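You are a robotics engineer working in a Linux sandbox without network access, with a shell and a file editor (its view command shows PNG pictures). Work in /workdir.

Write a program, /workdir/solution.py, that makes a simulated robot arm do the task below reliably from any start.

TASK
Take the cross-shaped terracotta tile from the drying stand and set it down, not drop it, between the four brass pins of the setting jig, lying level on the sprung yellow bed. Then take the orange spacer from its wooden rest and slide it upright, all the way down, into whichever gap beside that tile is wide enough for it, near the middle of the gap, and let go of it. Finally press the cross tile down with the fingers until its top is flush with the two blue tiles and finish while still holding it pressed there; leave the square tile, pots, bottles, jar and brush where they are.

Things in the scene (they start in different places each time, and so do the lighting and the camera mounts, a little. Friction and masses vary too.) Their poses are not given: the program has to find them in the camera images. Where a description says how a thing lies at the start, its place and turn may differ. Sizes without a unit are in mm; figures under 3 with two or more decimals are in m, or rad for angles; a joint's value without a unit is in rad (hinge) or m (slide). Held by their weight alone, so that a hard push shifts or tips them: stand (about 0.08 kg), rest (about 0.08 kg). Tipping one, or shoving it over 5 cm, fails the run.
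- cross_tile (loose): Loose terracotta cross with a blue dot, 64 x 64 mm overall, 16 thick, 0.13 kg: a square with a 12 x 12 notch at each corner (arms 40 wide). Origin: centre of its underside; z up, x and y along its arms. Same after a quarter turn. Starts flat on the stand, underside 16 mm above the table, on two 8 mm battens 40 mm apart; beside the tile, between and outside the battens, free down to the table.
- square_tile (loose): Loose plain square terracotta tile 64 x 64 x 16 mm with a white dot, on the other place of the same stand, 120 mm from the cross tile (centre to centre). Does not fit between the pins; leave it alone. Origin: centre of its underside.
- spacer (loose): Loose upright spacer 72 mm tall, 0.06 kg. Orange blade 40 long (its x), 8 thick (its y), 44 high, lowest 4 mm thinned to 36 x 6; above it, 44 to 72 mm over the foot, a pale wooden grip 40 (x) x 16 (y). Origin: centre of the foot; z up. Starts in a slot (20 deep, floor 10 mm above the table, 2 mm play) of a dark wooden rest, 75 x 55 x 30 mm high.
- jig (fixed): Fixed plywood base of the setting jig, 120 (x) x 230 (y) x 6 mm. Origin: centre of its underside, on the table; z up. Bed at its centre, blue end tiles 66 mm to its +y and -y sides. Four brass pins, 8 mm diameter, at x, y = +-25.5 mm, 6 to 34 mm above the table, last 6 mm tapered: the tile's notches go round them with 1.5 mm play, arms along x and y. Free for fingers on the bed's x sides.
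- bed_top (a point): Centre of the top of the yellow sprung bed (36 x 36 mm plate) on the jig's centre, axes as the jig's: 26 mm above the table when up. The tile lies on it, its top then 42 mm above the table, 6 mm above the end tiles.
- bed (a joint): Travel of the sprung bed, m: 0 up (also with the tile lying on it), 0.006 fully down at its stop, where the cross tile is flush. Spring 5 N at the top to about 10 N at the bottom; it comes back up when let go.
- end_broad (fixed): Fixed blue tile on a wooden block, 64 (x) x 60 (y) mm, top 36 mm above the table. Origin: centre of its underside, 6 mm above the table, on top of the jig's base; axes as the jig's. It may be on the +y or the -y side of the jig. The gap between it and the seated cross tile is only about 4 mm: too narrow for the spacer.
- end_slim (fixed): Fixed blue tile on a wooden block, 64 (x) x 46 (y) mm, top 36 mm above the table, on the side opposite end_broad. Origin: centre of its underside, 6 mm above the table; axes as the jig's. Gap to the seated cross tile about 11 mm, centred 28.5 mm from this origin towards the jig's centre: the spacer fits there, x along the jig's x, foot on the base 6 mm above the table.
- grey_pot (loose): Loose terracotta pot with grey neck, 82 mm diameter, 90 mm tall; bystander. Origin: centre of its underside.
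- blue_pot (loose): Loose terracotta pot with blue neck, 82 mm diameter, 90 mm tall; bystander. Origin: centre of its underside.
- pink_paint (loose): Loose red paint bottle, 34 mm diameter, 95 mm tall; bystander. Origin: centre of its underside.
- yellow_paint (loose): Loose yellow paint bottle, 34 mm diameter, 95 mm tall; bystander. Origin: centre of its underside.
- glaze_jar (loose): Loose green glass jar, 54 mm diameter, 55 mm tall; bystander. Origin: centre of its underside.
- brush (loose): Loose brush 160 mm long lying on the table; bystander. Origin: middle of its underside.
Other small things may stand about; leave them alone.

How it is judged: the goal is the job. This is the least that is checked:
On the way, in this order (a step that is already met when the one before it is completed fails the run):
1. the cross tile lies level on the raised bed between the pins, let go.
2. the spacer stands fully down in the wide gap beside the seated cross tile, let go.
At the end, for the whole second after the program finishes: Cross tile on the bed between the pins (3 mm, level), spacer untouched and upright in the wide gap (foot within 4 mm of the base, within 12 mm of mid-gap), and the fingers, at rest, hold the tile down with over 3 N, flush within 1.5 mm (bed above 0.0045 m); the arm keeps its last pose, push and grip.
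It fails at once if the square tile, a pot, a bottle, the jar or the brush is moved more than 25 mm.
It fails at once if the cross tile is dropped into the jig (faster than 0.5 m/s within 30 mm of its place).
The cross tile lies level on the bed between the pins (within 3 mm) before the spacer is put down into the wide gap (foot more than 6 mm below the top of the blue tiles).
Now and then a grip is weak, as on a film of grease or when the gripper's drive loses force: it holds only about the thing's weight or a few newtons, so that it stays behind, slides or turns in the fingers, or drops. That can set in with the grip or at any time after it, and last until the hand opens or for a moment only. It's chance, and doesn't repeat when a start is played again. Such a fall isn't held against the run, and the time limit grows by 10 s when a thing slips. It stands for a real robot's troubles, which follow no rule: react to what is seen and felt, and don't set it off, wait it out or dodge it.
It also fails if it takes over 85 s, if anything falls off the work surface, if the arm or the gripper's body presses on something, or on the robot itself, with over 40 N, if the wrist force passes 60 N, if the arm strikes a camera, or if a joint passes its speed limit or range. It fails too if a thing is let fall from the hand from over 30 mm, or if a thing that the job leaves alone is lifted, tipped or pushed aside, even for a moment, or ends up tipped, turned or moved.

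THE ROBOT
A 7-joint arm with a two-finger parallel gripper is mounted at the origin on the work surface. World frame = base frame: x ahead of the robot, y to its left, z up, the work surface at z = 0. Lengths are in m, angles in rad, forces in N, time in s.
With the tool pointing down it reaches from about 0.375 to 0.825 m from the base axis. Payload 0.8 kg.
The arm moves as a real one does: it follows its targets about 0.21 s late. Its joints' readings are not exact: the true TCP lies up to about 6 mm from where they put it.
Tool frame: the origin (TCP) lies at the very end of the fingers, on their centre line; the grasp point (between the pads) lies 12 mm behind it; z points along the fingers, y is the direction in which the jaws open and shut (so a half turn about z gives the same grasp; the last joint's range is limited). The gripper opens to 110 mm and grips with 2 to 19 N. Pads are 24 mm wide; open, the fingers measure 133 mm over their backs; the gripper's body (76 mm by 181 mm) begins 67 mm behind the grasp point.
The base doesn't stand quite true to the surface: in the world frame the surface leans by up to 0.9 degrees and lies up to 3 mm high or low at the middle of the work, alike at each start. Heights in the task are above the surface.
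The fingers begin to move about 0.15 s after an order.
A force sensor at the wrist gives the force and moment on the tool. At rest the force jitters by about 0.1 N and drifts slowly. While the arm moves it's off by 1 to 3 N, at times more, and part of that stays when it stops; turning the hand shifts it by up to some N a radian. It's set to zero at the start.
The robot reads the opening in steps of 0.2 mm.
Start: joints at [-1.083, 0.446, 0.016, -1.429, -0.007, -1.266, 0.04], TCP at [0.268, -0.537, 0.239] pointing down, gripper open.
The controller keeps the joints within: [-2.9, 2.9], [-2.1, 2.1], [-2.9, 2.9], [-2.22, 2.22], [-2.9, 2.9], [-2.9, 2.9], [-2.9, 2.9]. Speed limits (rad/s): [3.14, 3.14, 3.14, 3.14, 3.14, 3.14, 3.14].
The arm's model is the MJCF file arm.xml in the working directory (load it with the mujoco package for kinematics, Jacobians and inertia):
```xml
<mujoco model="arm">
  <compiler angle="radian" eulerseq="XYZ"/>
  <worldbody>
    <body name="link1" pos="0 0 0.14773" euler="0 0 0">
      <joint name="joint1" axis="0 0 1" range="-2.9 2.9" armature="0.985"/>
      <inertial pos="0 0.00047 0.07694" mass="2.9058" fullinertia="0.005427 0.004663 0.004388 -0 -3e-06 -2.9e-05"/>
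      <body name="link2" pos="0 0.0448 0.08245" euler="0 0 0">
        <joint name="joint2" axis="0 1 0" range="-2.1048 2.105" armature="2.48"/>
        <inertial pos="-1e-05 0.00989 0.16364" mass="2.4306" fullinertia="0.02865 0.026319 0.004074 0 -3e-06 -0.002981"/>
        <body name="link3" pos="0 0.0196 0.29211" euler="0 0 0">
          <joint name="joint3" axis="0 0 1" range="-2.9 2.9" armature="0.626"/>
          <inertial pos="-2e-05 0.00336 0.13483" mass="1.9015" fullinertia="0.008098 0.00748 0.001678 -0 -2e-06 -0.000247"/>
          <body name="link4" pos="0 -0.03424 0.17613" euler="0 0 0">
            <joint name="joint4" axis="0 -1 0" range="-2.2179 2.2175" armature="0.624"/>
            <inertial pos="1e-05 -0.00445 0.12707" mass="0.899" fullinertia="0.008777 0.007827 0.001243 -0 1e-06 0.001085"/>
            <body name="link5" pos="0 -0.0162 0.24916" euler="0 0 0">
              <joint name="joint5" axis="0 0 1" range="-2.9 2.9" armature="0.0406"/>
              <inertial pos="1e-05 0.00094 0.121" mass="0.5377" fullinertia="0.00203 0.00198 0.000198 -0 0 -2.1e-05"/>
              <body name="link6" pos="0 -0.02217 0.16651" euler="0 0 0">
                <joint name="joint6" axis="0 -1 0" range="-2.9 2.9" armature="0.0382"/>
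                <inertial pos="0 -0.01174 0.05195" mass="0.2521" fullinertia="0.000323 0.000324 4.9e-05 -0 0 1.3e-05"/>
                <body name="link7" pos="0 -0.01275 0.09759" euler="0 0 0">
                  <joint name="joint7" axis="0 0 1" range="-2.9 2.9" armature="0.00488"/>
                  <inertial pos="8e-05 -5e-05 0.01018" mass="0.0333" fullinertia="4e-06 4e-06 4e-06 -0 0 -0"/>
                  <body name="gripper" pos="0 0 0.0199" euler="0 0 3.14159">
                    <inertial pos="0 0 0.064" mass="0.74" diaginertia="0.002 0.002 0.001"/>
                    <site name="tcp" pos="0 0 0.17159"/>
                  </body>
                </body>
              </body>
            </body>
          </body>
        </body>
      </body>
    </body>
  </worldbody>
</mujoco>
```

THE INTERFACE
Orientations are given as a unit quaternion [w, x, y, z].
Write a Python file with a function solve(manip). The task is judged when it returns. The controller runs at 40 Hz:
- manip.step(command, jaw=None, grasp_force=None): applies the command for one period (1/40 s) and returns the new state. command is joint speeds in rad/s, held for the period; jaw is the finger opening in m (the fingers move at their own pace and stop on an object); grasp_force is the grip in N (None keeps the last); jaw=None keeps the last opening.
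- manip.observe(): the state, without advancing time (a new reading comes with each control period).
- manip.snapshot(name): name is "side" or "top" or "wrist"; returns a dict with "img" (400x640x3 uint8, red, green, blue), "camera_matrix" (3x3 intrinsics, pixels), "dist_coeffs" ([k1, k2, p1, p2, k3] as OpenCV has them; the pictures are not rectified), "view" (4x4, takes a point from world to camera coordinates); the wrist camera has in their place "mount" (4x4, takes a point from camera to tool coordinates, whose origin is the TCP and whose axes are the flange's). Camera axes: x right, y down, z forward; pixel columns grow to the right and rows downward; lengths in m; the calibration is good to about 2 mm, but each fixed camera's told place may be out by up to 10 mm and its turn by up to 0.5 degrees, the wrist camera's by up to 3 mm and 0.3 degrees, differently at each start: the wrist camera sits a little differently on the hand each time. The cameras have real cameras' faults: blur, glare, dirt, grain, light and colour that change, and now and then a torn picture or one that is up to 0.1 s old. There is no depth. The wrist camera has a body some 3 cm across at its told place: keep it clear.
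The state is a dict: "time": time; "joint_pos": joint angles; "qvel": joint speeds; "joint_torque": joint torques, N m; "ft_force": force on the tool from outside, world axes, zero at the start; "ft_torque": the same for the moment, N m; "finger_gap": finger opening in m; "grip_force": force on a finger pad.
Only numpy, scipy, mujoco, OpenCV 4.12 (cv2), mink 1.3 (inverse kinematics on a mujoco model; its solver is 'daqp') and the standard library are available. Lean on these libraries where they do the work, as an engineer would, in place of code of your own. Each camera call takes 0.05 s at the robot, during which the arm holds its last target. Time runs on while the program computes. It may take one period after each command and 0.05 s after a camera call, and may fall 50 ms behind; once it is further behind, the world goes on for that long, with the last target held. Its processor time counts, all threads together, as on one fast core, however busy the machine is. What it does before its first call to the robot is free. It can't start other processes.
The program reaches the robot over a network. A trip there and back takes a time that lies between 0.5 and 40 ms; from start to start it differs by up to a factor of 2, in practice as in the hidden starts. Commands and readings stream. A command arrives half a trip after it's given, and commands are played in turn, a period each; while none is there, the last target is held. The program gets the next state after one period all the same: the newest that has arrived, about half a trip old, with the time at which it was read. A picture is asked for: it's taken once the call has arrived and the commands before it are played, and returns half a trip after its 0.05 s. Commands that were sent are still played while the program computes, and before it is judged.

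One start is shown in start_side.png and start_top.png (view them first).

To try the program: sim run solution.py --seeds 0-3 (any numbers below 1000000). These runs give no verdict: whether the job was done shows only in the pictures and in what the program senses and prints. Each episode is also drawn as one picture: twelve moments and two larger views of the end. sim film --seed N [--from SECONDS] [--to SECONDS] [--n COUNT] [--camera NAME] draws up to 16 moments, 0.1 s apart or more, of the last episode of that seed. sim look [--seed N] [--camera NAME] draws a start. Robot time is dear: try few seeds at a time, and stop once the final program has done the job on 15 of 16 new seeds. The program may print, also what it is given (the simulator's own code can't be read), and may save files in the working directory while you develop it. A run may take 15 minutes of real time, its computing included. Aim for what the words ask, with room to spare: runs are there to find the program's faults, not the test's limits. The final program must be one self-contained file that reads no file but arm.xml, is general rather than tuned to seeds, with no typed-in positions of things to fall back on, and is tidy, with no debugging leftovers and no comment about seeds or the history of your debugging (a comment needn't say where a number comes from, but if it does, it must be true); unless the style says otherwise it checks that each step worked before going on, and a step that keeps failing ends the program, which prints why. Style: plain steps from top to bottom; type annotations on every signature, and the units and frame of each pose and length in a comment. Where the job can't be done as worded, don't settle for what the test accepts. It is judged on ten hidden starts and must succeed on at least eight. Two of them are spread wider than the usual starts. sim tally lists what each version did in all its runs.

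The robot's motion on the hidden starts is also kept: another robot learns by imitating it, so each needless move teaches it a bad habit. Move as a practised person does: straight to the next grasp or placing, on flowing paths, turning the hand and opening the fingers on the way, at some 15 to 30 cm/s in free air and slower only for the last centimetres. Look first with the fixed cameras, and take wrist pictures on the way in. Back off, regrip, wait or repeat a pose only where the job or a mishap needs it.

View /workdir/start_side.png

View /workdir/start_top.png

```bash
cd /workdir; ls -la; sim --help; sim run --help; sim look --help; sim film --help; nproc; python -V; pip list 2>/dev/null
```

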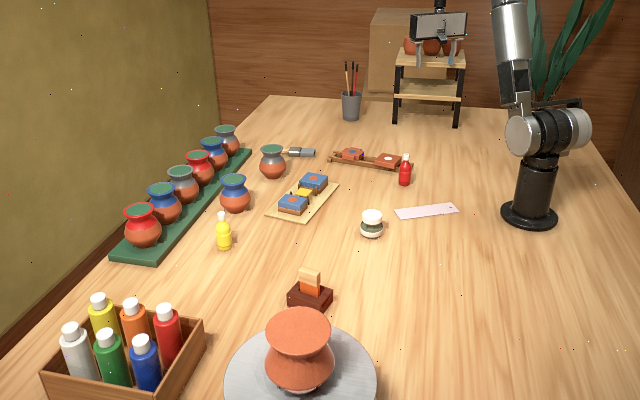

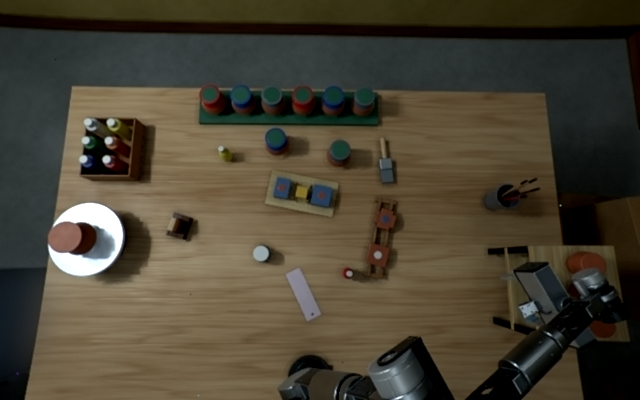

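```text
total 652
drwxr-xr-x  3 agent agent   4096 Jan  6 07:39 .
drwxr-xr-x 23 root  root    4096 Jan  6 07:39 ..
-rw-r--r--  1 agent agent   2380 Jan  1  1970 arm.xml
drwxr-xr-x  2 agent agent   4096 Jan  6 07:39 pics
-rw-r--r--  1 agent agent 368363 Jan  1  1970 start_side.png
-rw-r--r--  1 agent agent 280409 Jan  1  1970 start_top.png
usage: sim [-h] {run,look,film,tally} ...

positional arguments:
  {run,look,film,tally}

options:
  -h, --help            show this help message and exit
usage: sim run [-h] [--seeds SEEDS] [--film] program

positional arguments:
  program

options:
  -h, --help     show this help message and exit
  --seeds SEEDS
  --film
usage: sim look [-h] [--seed SEED] [--camera CAMERA]

options:
  -h, --help       show this help message and exit
  --seed SEED
  --camera CAMERA
usage: sim film [-h] [--seed SEED] [--from START] [--to STOP] [--n N]
                [--camera CAMERA]

options:
  -h, --help       show this help message and exit
  --seed SEED
  --from START
  --to STOP
  --n N
  --camera CAMERA
4
Python 3.13.15
```

```bash
cd /workdir; ls pics; sim look --seed 1; sim look --seed 2 --camera top; sim look --seed 2 --camera wrist; ls pics; sim tally; python -c "
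import cv2,numpy,scipy,mujoco,mink;print(cv2.__version__,numpy.__version__,scipy.__version__,mujoco.__version__)"; python -c "import matplotlib"
```

```text
picture: /workdir/pics/look_1.png
picture: /workdir/pics/look_2.png
picture: /workdir/pics/look_3.png
look_1.png
look_2.png
look_3.png
no runs yet
4.12.0 2.3.5 1.16.1 3.10.0
Traceback (most recent call last):
  File "<string>", line 1, in <module>
    import matplotlib
ModuleNotFoundError: No module named 'matplotlib'
```

View /workdir/pics/look_1.png

View /workdir/pics/look_2.png

View /workdir/pics/look_3.png

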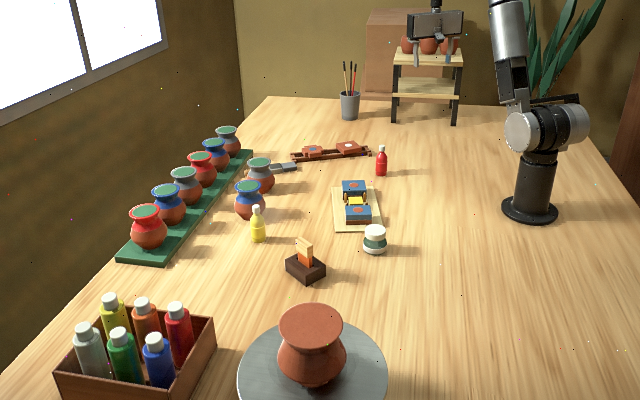

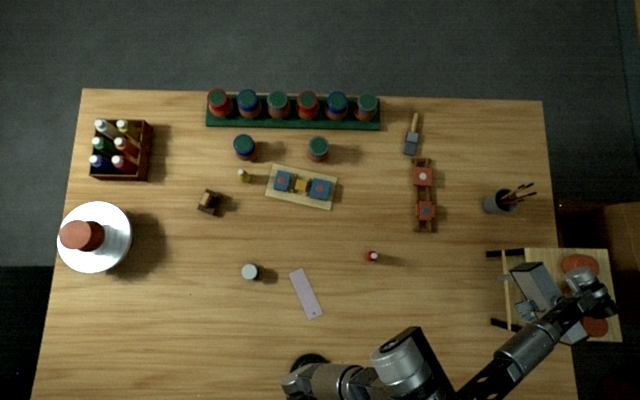

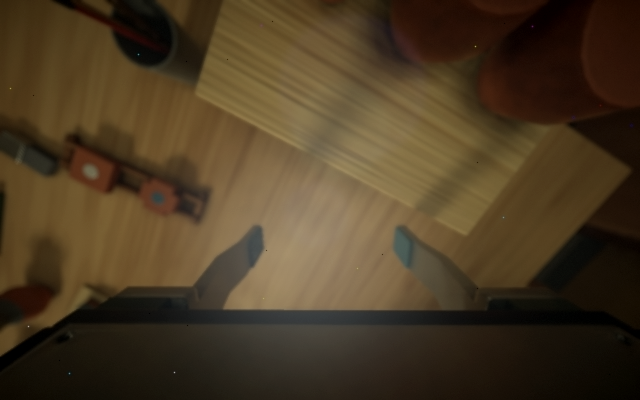

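```bash
cd /workdir; mkdir -p data; cat > probe0.py <<'E'
import numpy as np, pickle, time, os
def solve(manip):
    d={}
    s=manip.observe(); print(s)
    for n in ['top','side','wrist']:
        d[n]=[]
        for i in range(3):
            d[n].append(manip.snapshot(n)); print(n,manip.observe()['time'])
        print({k:np.round(v,4).tolist() for k,v in d[n][0].items() if k!='img'})
    d['state']=s
    k=len(os.listdir('/workdir/data'))
    pickle.dump(d,open(f'/workdir/data/s_{time.time_ns()}.pkl','wb'))
E
time sim run probe0.py --seeds 0-1; ls data pics
```

```text
seed 0: ran (1.76 s)
  peaks (forces smoothed over 0.04 s; joint_speed as a share of its limit): {'wrist_N': 0.02, 'joint_speed': 0.0}
  printed:
    {'time': 0.0, 'joint_pos': array([-1.08279711,  0.44683756,  0.01570332, -1.430084  , -0.00681287,
           -1.26622483,  0.04042557]), 'qvel': array([-7.59474816e-04, -1.65618870e-04, -7.22397690e-04, -9.39116693e-05,
            2.87601159e-04,  1.74381170e-03, -1.92585377e-04]), 'joint_torque': array([ -0.21877878, -16.98847231,  -0.65322284,   8.92626268,
            -0.35560259,  -0.01985697,   0.02652051]), 'ft_force': array([0., 0., 0.]), 'ft_torque': array([-0.00186486, -0.00120626, -0.00280505]), 'grip_force': 0.0, 'finger_gap': 0.10989}
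    top 0.05
    top 0.1
    top 0.15
    {'camera_matrix': [[352.7333, 0.0, 319.5], [0.0, 352.7333, 199.5], [0.0, 0.0, 1.0]], 'dist_coeffs': [-0.05, 0.06, 0.0, 0.0, 0.0], 'view': [[-0.0101, -0.9999, -0.0046, -0.0139], [-0.9808, 0.0108, -0.1947, 0.5631], [0.1948, 0.0025, -0.9808, 1.0836], [0.0, 0.0, 0.0, 1.0]]}
    side 0.2
    side 0.25
    side 0.3
    {'camera_matrix': [[489.59, 0.0, 316.41], [0.0, 489.59, 177.19], [0.0, 0.0, 1.0]], 'dist_coeffs': [0.0, 0.0, 0.0, 0.0, 0.0], 'view': [[-0.9732, -0.2296, 0.0093, 0.5436], [-0.1126, 0.4414, -0.8902, 0.1083], [0.2003, -0.8674, -0.4555, 1.2415], [0.0, 0.0, 0.0, 1.0]]}
    wrist 0.3583
    wrist 0.4083
    wrist 0.4583
    {'camera_matrix': [[195.1867, 0.0, 320.88], [0.0, 195.2733, 200.6533], [0.0, 0.0, 1.0]], 'dist_coeffs': [0.0, 0.0, 0.0, 0.0, 0.0], 'mount': [[-0.0005, -0.9634, -0.2681, 0.0716], [1.0, -0.0004, -0.0004, -0.0053], [0.0003, -0.2681, 0.9634, -0.1518], [0.0, 0.0, 0.0, 1.0]]}
seed 1: ran (1.76 s)
  peaks (forces smoothed over 0.04 s; joint_speed as a share of its limit): {'wrist_N': 0.02, 'joint_speed': 0.0}
  printed:
    {'time': 0.0, 'joint_pos': array([-1.0827809 ,  0.44685241,  0.01568072, -1.43010013, -0.00680829,
           -1.26618196,  0.04039354]), 'qvel': array([-6.51724704e-04,  1.08027833e-04,  6.83411787e-04,  5.43532706e-04,
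            3.80094580e-04,  1.18450450e-03,  1.85167311e-05]), 'joint_torque': array([-2.14883400e-01, -1.69594870e+01, -6.39288554e-01,  8.96076642e+00,
           -3.29782861e-01, -8.72458866e-03,  2.60666786e-02]), 'ft_force': array([0., 0., 0.]), 'ft_torque': array([ 0.00276805, -0.00633318,  0.00187374]), 'grip_force': 0.0, 'finger_gap': 0.10989}
    top 0.05
    top 0.1
    top 0.15
    {'camera_matrix': [[352.7333, 0.0, 319.5], [0.0, 352.7333, 199.5], [0.0, 0.0, 1.0]], 'dist_coeffs': [-0.05, 0.06, 0.0, 0.0, 0.0], 'view': [[-0.0196, -0.9997, -0.0134, 0.0114], [-0.9789, 0.0219, -0.203, 0.5536], [0.2033, 0.0091, -0.9791, 1.1007], [0.0, 0.0, 0.0, 1.0]]}
    side 0.2
    side 0.25
    side 0.3
    {'camera_matrix': [[489.59, 0.0, 316.41], [0.0, 489.59, 177.19], [0.0, 0.0, 1.0]], 'dist_coeffs': [0.0, 0.0, 0.0, 0.0, 0.0], 'view': [[-0.9782, -0.2058, -0.0287, 0.5454], [-0.0697, 0.4551, -0.8877, 0.0852], [0.1958, -0.8663, -0.4595, 1.2631], [0.0, 0.0, 0.0, 1.0]]}
    wrist 0.35
    wrist 0.4083
    wrist 0.4583
    {'camera_matrix': [[195.1867, 0.0, 320.88], [0.0, 195.2733, 200.6533], [0.0, 0.0, 1.0]], 'dist_coeffs': [0.0, 0.0, 0.0, 0.0, 0.0], 'mount': [[-0.0005, -0.9634, -0.2681, 0.0716], [1.0, -0.0004, -0.0004, -0.0053], [0.0003, -0.2681, 0.9634, -0.1518], [0.0, 0.0, 0.0, 1.0]]}
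2 run
data:
s_1799221203639770391.pkl
s_1799221204879914158.pkl

pics:
look_1.png
look_2.png
look_3.png

real	0m5.270s
user	0m0.030s
sys	0m0.004s
```

```bash
cd /workdir; rm data/*; cat > probe0.py <<'E'
import numpy as np, pickle, time, os
def solve(manip):
    d={}
    s=manip.observe()
    for n in ['top','side','wrist']:
        d[n]=[manip.snapshot(n) for i in range(2)]
    d['state']=s
    name=f'/workdir/data/s_{time.time_ns()}.pkl'
    print(name)
    pickle.dump(d,open(name,'wb'))
E
sim run probe0.py --seeds 0-23 > log0.txt; python - <<'E'
import re,os
t=open('log0.txt').read()
for s,f in re.findall(r'seed (\d+):.*?(/workdir/data/s_\d+.pkl)',t,re.S): os.rename(f,f'data/start{s}.pkl')
import pickle,cv2,numpy as np
for k in range(2):
    ims=[pickle.load(open(f'data/start{s}.pkl','rb'))['top'][0]['img'][70:330,130:500,::-1] for s in range(12*k,12*k+12)]
    m=np.vstack([np.hstack(ims[i*4:i*4+4]) for i in range(3)])
    cv2.imwrite(f'pics/m{k}.png',cv2.resize(m,None,fx=1.3,fy=1.3,interpolation=cv2.INTER_CUBIC))
E
ls data; tail -5 log0.txt
```

View /workdir/pics/m0.png

View /workdir/pics/m1.png

```text
start0.pkl
start1.pkl
start10.pkl
start11.pkl
start12.pkl
start13.pkl
start14.pkl
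start15.pkl
start16.pkl
start17.pkl
start18.pkl
start19.pkl
start2.pkl
start20.pkl
start21.pkl
start22.pkl
start23.pkl
start3.pkl
start4.pkl
start5.pkl
start6.pkl
start7.pkl
start8.pkl
start9.pkl
seed 23: ran (1.6 s)
  peaks (forces smoothed over 0.04 s; joint_speed as a share of its limit): {'wrist_N': 0.02, 'joint_speed': 0.0}
  printed:
    /workdir/data/s_1799221277369112996.pkl
24 run
```

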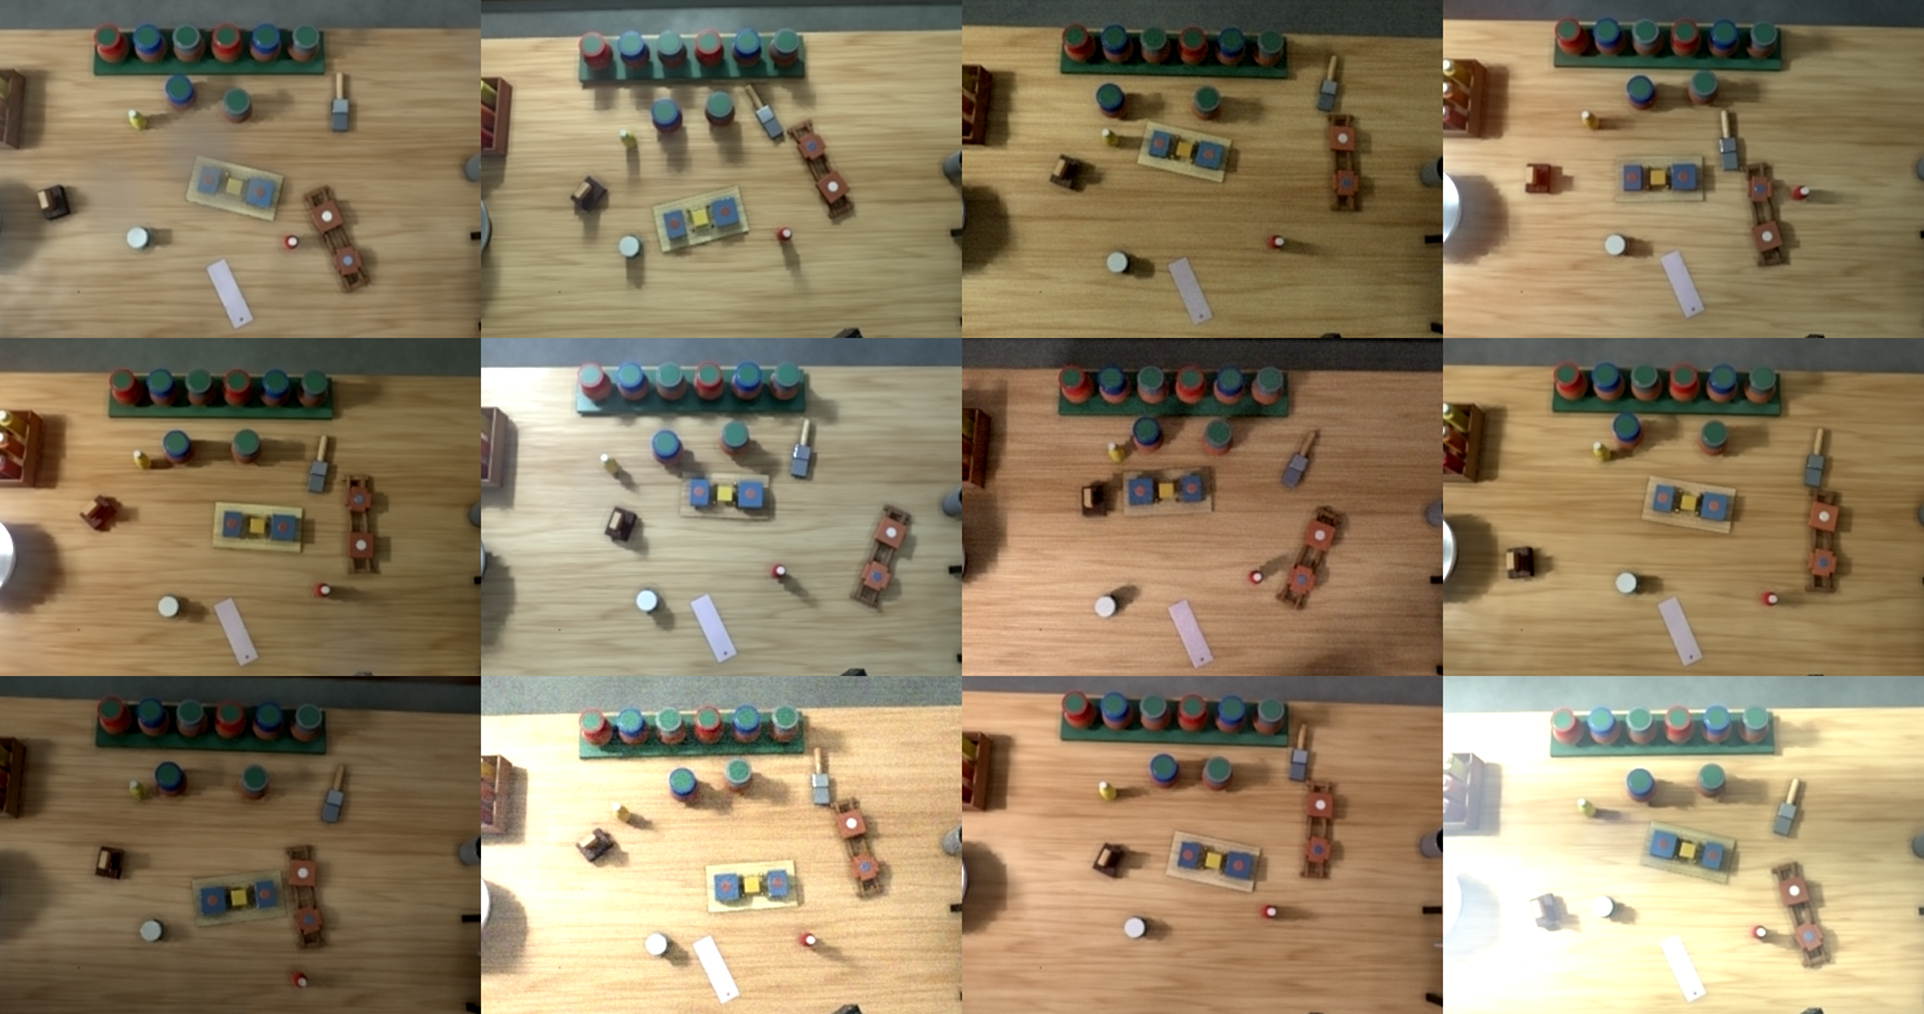

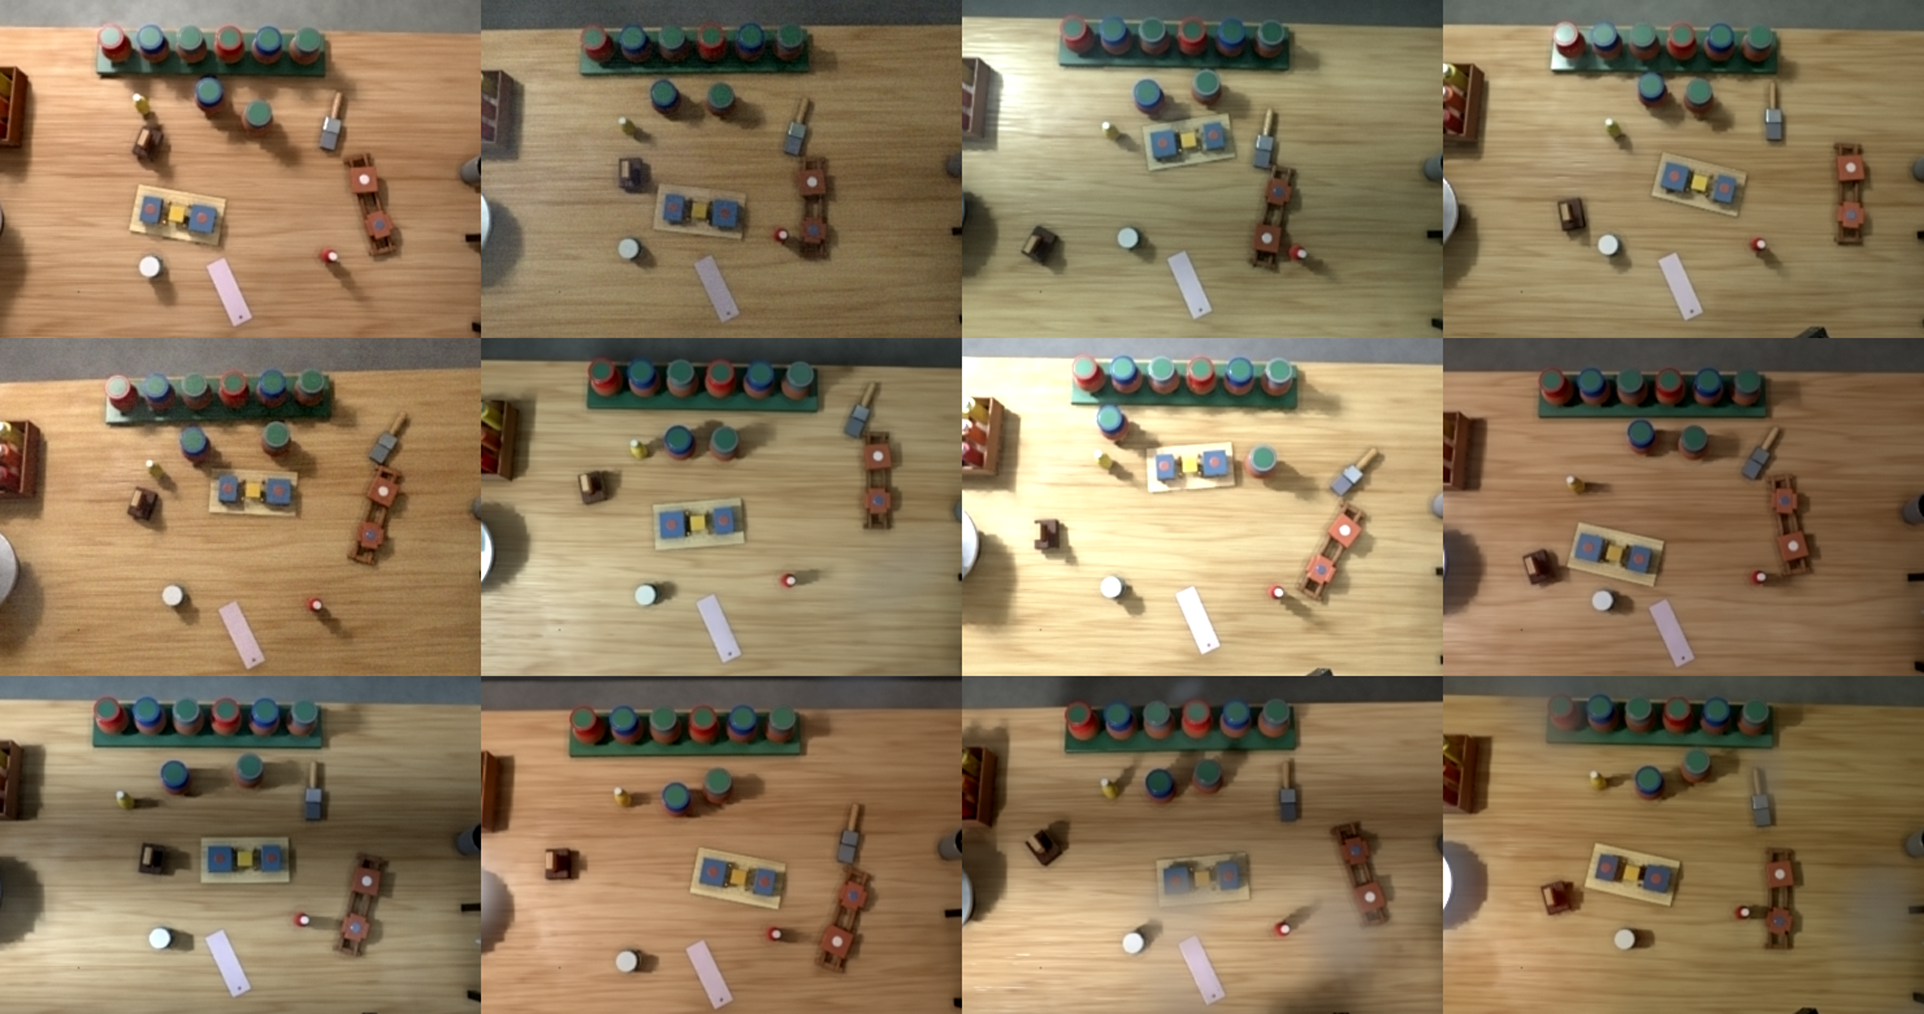

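```bash
cd /workdir; cat > viz.py <<'E'
import pickle,cv2,numpy as np
def load(s): return pickle.load(open(f'/workdir/data/start{s}.pkl','rb'))
def mont(ims,n,path,f=1):
    ims=list(ims)
    while len(ims)%n: ims.append(np.zeros_like(ims[0]))
    m=np.vstack([np.hstack(ims[i:i+n]) for i in range(0,len(ims),n)])
    cv2.imwrite('/workdir/pics/'+path,cv2.resize(m[:,:,::-1],None,fx=f,fy=f,interpolation=cv2.INTER_CUBIC))
E
python - <<'E'
from viz import *
mont([load(s)['side'][0]['img'][110:340,190:470] for s in range(12)],4,'m0.png',1.7)
mont([load(s)['top'][0]['img'][150:280,160:440] for s in [1,5,7,3]],2,'m1.png',3.4)
mont([load(s)['wrist'][0]['img'] for s in range(9)],3,'m2.png',1)
E
```

View /workdir/pics/m0.png

View /workdir/pics/m1.png

View /workdir/pics/m2.png

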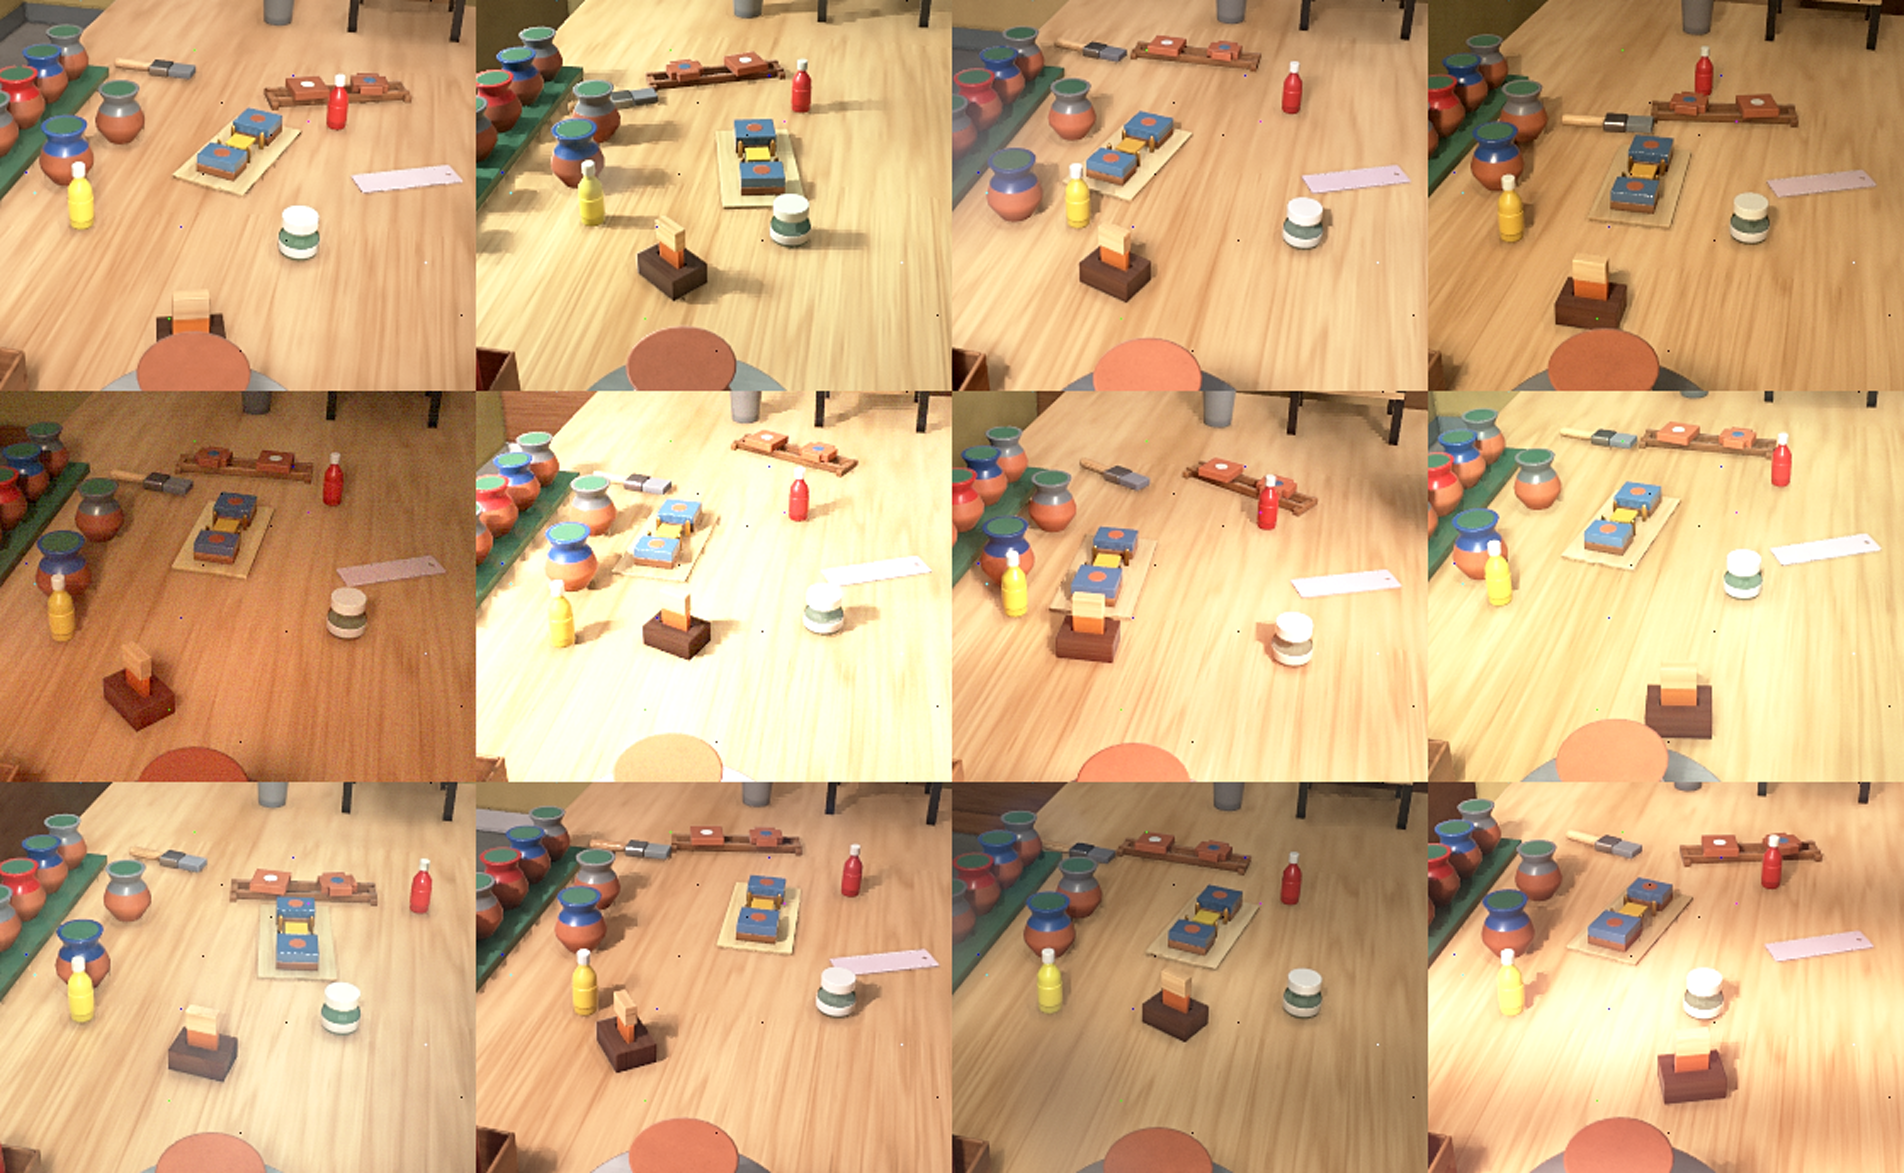

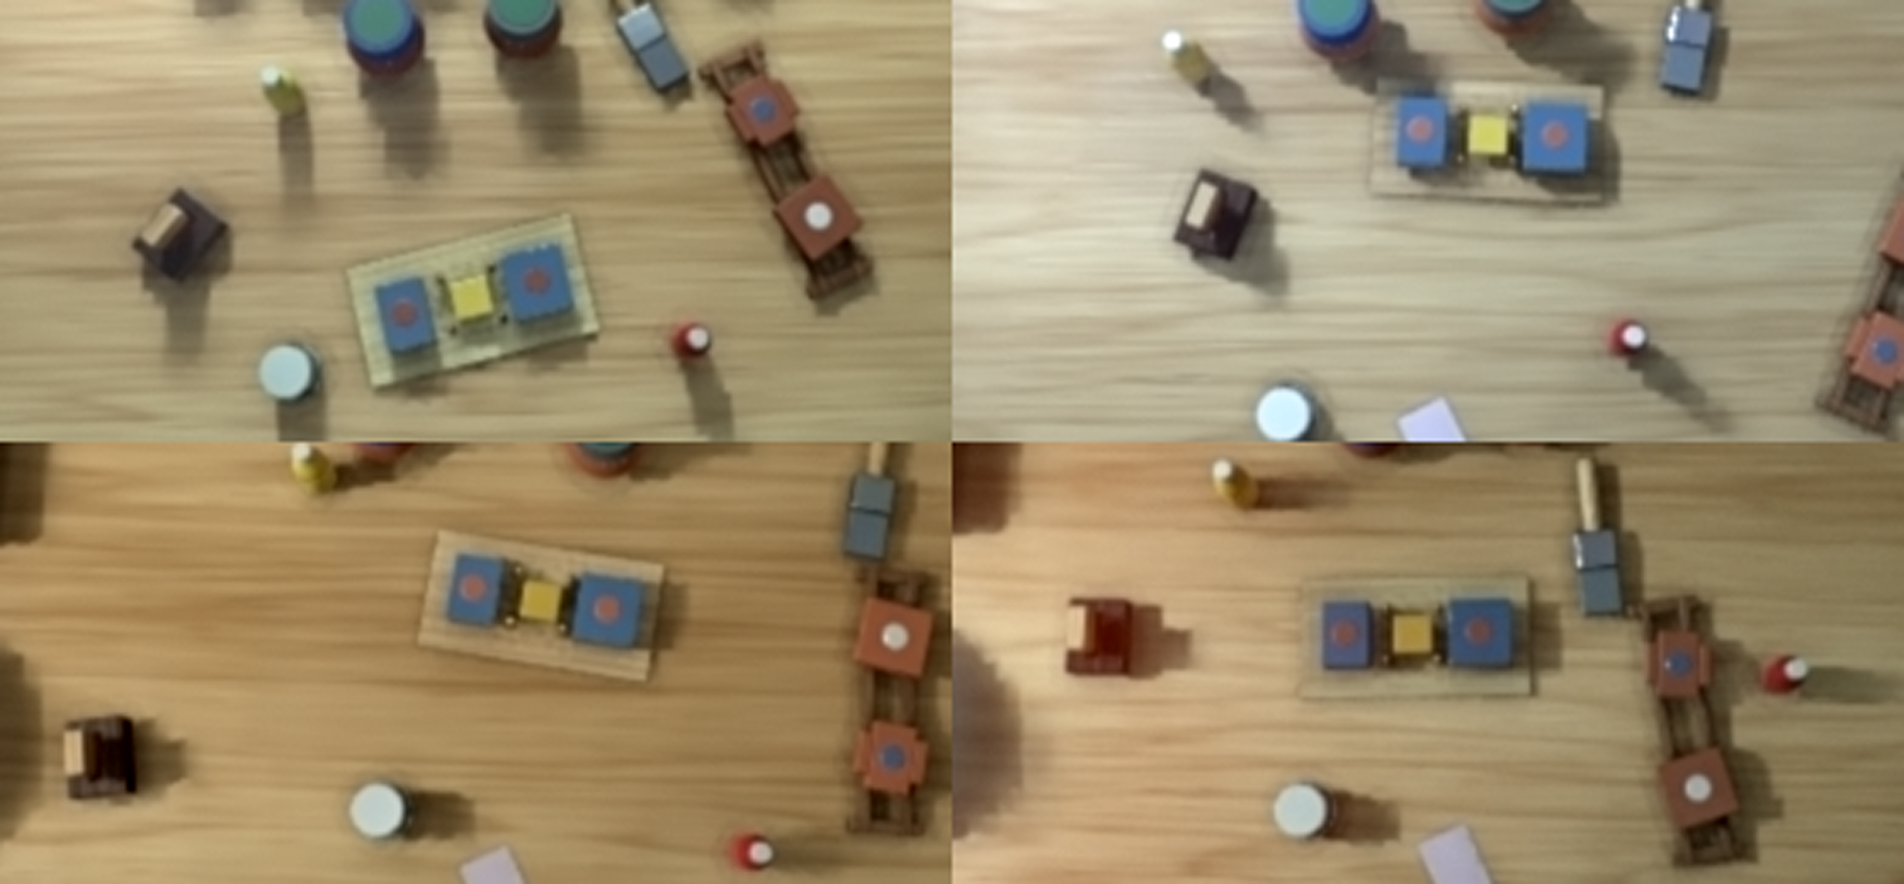

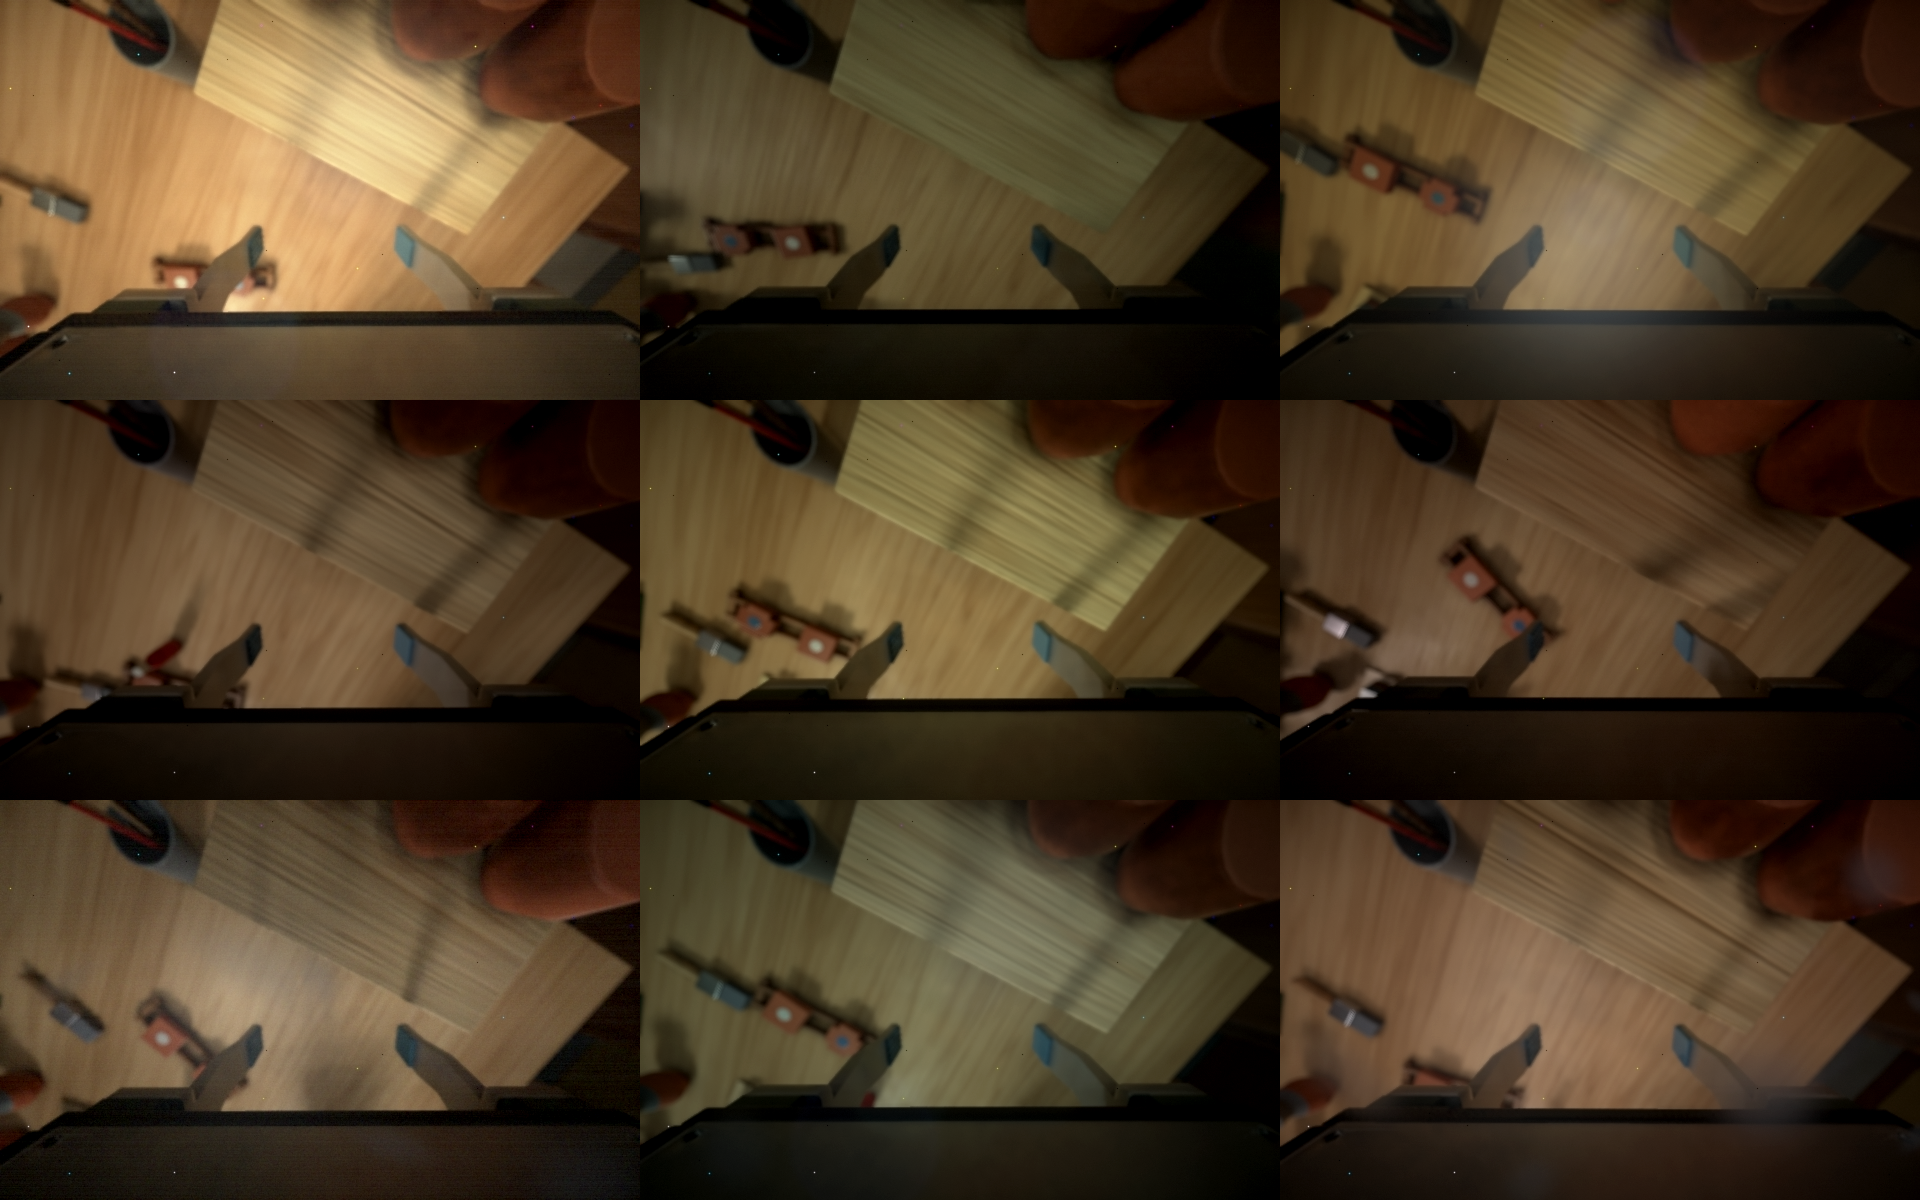

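```bash
cd /workdir; cat > coarse.py <<'E'
import numpy as np, cv2, time
def project(pic,P):
    V=pic['view']; K=pic['camera_matrix']; k=pic['dist_coeffs']
    c=P@V[:3,:3].T+V[:3,3]; n=c[...,:2]/c[...,2:]; r=(n*n).sum(-1,keepdims=True)
    n=n*(1+r*(k[0]+r*(k[1]+r*k[4])))
    return n*[K[0,0],K[1,1]]+K[:2,2]
RES=.003; X0,X1,Y0,Y1=.22,.9,-.6,.6
def rectify(pic,z):
    x,y=np.meshgrid(np.arange(X0,X1,RES),np.arange(Y0,Y1,RES))
    uv=project(pic,np.stack([x,y,np.full_like(x,z)],-1)).astype(np.float32)
    return cv2.remap(pic['img'],uv,None,cv2.INTER_LINEAR,borderMode=cv2.BORDER_REPLICATE)
M=np.array([[.2,.2,.2],[2,-2,0],[.5,.5,-1]],np.float32)
def feat(im): return cv2.transform(np.log(im.astype(np.float32)+10),M)
WOOD=(165,130,85);TERRA=(140,70,48);BLUE=(55,80,115);YEL=(200,170,50);DARK=(45,25,20);PALE=(190,150,100)
def rect(cx,cy,a,b): return np.array([[-a,-b],[a,-b],[a,b],[-a,b]])/2+[cx,cy]
def disc(cx,cy,r): t=np.arange(24)*np.pi/12; return np.c_[np.cos(t),np.sin(t)]*r+[cx,cy]
MOD={'jig':(.036,110,360,[(rect(0,66,64,46),BLUE),(rect(0,-66,64,60),BLUE),(disc(0,66,11),TERRA),(disc(0,-66,11),TERRA),(rect(0,0,36,36),YEL)]),
'tile':(.032,40,90,[(rect(0,0,64,40),TERRA),(rect(0,0,40,64),TERRA),(disc(0,0,11),BLUE)]),
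'rest':(.025,57,180,[(rect(0,0,75,55),DARK),(rect(0,0,36,30),(80,55,35))])}
def find(pic,name):
    z,h,sym,parts=MOD[name]; F=feat(rectify(pic,z)); n=int(h/3); best=None
    S=[]
    yaws=np.radians(np.arange(0,sym,10))
    for yaw in yaws:
        T=np.full((3*(2*n+1),)*2+(3,),WOOD,np.uint8); R=np.array([[np.cos(yaw),np.sin(yaw)],[-np.sin(yaw),np.cos(yaw)]])
        for p,c in parts: cv2.fillPoly(T,[np.round((p@R+3*n+1)*16).astype(np.int32)],c,shift=4)
        T=feat(cv2.GaussianBlur(cv2.resize(T,(2*n+1,)*2,interpolation=cv2.INTER_AREA),(0,0),.8))
        S.append(cv2.matchTemplate(F,T,cv2.TM_CCOEFF_NORMED))
    S=np.array(S); m=S.max(0); out=[]
    for k in range(2):
        i,j=np.unravel_index(m.argmax(),m.shape); out.append((X0+(j+n)*RES,Y0+(i+n)*RES,yaws[S[:,i,j].argmax()],m[i,j]))
        m[max(0,i-15):i+15,max(0,j-15):j+15]=0
    return np.array(out)
if __name__=='__main__':
    from viz import *
    cv2.setNumThreads(1); np.set_printoptions(precision=3,suppress=True,linewidth=200)
    for name in MOD:
      for s in range(24):
        p=load(s)['top'][0]; t=time.time(); print(name,s,find(p,name).ravel(),round(time.time()-t,2))
E
python coarse.py
```

```text
jig 0 [ 0.52   0.012  6.109  0.732  0.571 -0.066  4.538  0.501] 0.29
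jig 1 [0.433 0.072 0.175 0.825 0.388 0.192 0.524 0.639] 0.29
jig 2 [ 0.622  0.048  6.109  0.731  0.598 -0.084  2.967  0.576] 0.29
jig 3 [ 0.523  0.084  0.     0.745  0.559 -0.039  3.665  0.654] 0.29
jig 4 [ 0.514 -0.027  0.     0.775  0.478 -0.15   2.618  0.573] 0.3
jig 5 [ 0.589 -0.012  0.     0.737  0.52  -0.087  1.745  0.562] 0.29
jig 6 [ 0.61   0.087  3.142  0.749  0.592 -0.039  2.793  0.532] 0.29
jig 7 [ 0.574  0.009  6.109  0.823  0.553 -0.123  2.967  0.601] 0.29
jig 8 [ 0.43  -0.012  3.316  0.819  0.397  0.114  0.349  0.591] 0.29
jig 9 [ 0.472 -0.069  3.142  0.793  0.457  0.06   0.175  0.608] 0.29
jig 10 [ 0.502 -0.036  6.109  0.823  0.49  -0.165  3.142  0.585] 0.3
jig 11 [0.541 0.006 2.967 0.769 0.499 0.105 1.047 0.554] 0.3
jig 12 [0.445 0.162 6.109 0.808 0.373 0.075 1.92  0.599] 0.27
jig 13 [0.457 0.072 6.109 0.809 0.508 0.186 5.585 0.58 ] 0.28
jig 14 [0.616 0.042 3.316 0.693 0.667 0.129 5.061 0.626] 0.28
jig 15 [ 0.514 -0.018  2.967  0.807  0.487 -0.147  2.967  0.596] 0.3
jig 16 [ 0.613 -0.024  0.     0.65   0.544 -0.099  1.745  0.55 ] 0.29
jig 17 [ 0.505  0.09   3.316  0.783  0.511 -0.042  3.142  0.606] 0.29
jig 18 [ 0.652  0.057  0.175  0.72   0.67  -0.069  3.316  0.627] 0.29
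jig 19 [0.457 0.177 2.967 0.749 0.445 0.048 3.142 0.525] 0.29
jig 20 [ 0.517 -0.03   3.142  0.83   0.505 -0.159  2.967  0.555] 0.29
jig 21 [ 0.499 -0.048  2.967  0.818  0.514  0.084  0.     0.597] 0.28
jig 22 [ 0.475  0.015  3.142  0.664  0.469 -0.114  2.967  0.49 ] 0.3
jig 23 [0.469 0.132 6.109 0.675 0.457 0.    3.142 0.539] 0.3
tile 0 [ 0.337 -0.264  0.524  0.599  0.385 -0.135  0.698  0.473] 0.08
tile 1 [ 0.613 -0.219  0.175  0.478  0.505 -0.267  1.047  0.451] 0.08
tile 2 [ 0.388 -0.201  0.873  0.482  0.544 -0.378  1.047  0.43 ] 0.08
tile 3 [ 0.496 -0.177  0.524  0.618  0.379 -0.195  0.     0.416] 0.09
tile 4 [ 0.466 -0.291  0.     0.559  0.58  -0.291  0.524  0.514] 0.08
tile 5 [ 0.373 -0.384  1.396  0.668  0.478 -0.432  1.047  0.475] 0.08
tile 6 [ 0.388 -0.255  0.     0.513  0.499 -0.306  0.524  0.405] 0.08
tile 7 [ 0.43  -0.33   1.047  0.499  0.337 -0.207  0.873  0.436] 0.08
tile 8 [ 0.379 -0.189  0.     0.641  0.496 -0.174  0.524  0.516] 0.08
tile 9 [ 0.511 -0.363  0.     0.626  0.328 -0.213  0.175  0.53 ] 0.08
tile 10 [ 0.535 -0.306  0.     0.633  0.376 -0.186  0.698  0.526] 0.08
tile 11 [ 0.322 -0.294  0.     0.7    0.436 -0.261  0.     0.577] 0.08
tile 12 [ 0.343 -0.228  0.873  0.45   0.424 -0.345  0.     0.38 ] 0.08
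tile 13 [ 0.406 -0.219  0.     0.589  0.532 -0.219  0.524  0.461] 0.09
tile 14 [ 0.487 -0.189  1.047  0.653  0.376 -0.159  1.047  0.446] 0.08
tile 15 [ 0.442 -0.405  0.175  0.503  0.361 -0.177  0.873  0.435] 0.08
tile 16 [ 0.316 -0.177  1.222  0.477  0.49  -0.318  1.047  0.429] 0.08
tile 17 [ 0.571 -0.369  0.349  0.648  0.685 -0.372  0.     0.518] 0.09
tile 18 [ 0.487 -0.339  1.047  0.553  0.331 -0.174  0.698  0.506] 0.09
tile 19 [ 0.4   -0.195  0.349  0.524  0.592 -0.258  1.047  0.354] 0.08
tile 20 [ 0.34  -0.309  0.     0.568  0.358 -0.183  0.698  0.44 ] 0.08
tile 21 [ 0.445 -0.336  0.     0.596  0.355 -0.138  0.698  0.52 ] 0.07
tile 22 [ 0.421 -0.399  0.     0.531  0.541 -0.372  0.     0.467] 0.08
tile 23 [ 0.352 -0.246  0.     0.571  0.373 -0.162  0.873  0.457] 0.08
rest 0 [ 0.484  0.459  0.175  0.691  0.487 -0.204  1.92   0.506] 0.15
rest 1 [ 0.49   0.351  2.443  0.692  0.46  -0.279  0.349  0.558] 0.15
rest 2 [0.547 0.327 0.873 0.633 0.319 0.15  1.396 0.538] 0.15
rest 3 [0.34  0.129 1.396 0.606 0.511 0.384 2.967 0.545] 0.16
rest 4 [0.298 0.135 1.396 0.569 0.541 0.372 2.269 0.563] 0.16
rest 5 [0.508 0.24  2.793 0.703 0.655 0.264 1.047 0.506] 0.16
rest 6 [0.589 0.255 0.    0.645 0.343 0.18  2.094 0.544] 0.16
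rest 7 [0.406 0.417 0.175 0.646 0.361 0.096 1.571 0.471] 0.17
rest 8 [ 0.505  0.306  2.793  0.647  0.34  -0.198  0.175  0.486] 0.16
rest 9 [0.58  0.324 2.269 0.703 0.301 0.123 1.047 0.542] 0.15
rest 10 [0.493 0.213 2.618 0.615 0.322 0.102 1.396 0.502] 0.16
rest 11 [0.379 0.171 1.222 0.608 0.382 0.354 0.349 0.545] 0.16
rest 12 [ 0.607  0.231  2.793  0.611  0.367 -0.36   1.571  0.493] 0.16
rest 13 [ 0.544  0.228  0.     0.599  0.361 -0.219  1.571  0.553] 0.16
rest 14 [0.334 0.396 2.793 0.706 0.613 0.225 0.873 0.444] 0.16
rest 15 [ 0.418  0.297  2.967  0.653  0.829 -0.36   1.745  0.467] 0.15
rest 16 [0.58  0.258 2.793 0.692 0.307 0.147 0.698 0.48 ] 0.15
rest 17 [ 0.595  0.345  0.175  0.655  0.526 -0.372  1.571  0.435] 0.15
rest 18 [0.46  0.411 0.175 0.699 0.301 0.195 0.873 0.602] 0.15
rest 19 [0.418 0.348 0.349 0.642 0.346 0.15  2.967 0.487] 0.16
rest 20 [0.514 0.177 1.396 0.625 0.307 0.129 1.396 0.515] 0.16
rest 21 [ 0.538  0.396  0.     0.599  0.355 -0.147  1.745  0.466] 0.15
rest 22 [ 0.571  0.405  0.524  0.593  0.58  -0.363  1.745  0.469] 0.15
rest 23 [0.406 0.303 0.175 0.537 0.304 0.087 1.571 0.468] 0.15
```

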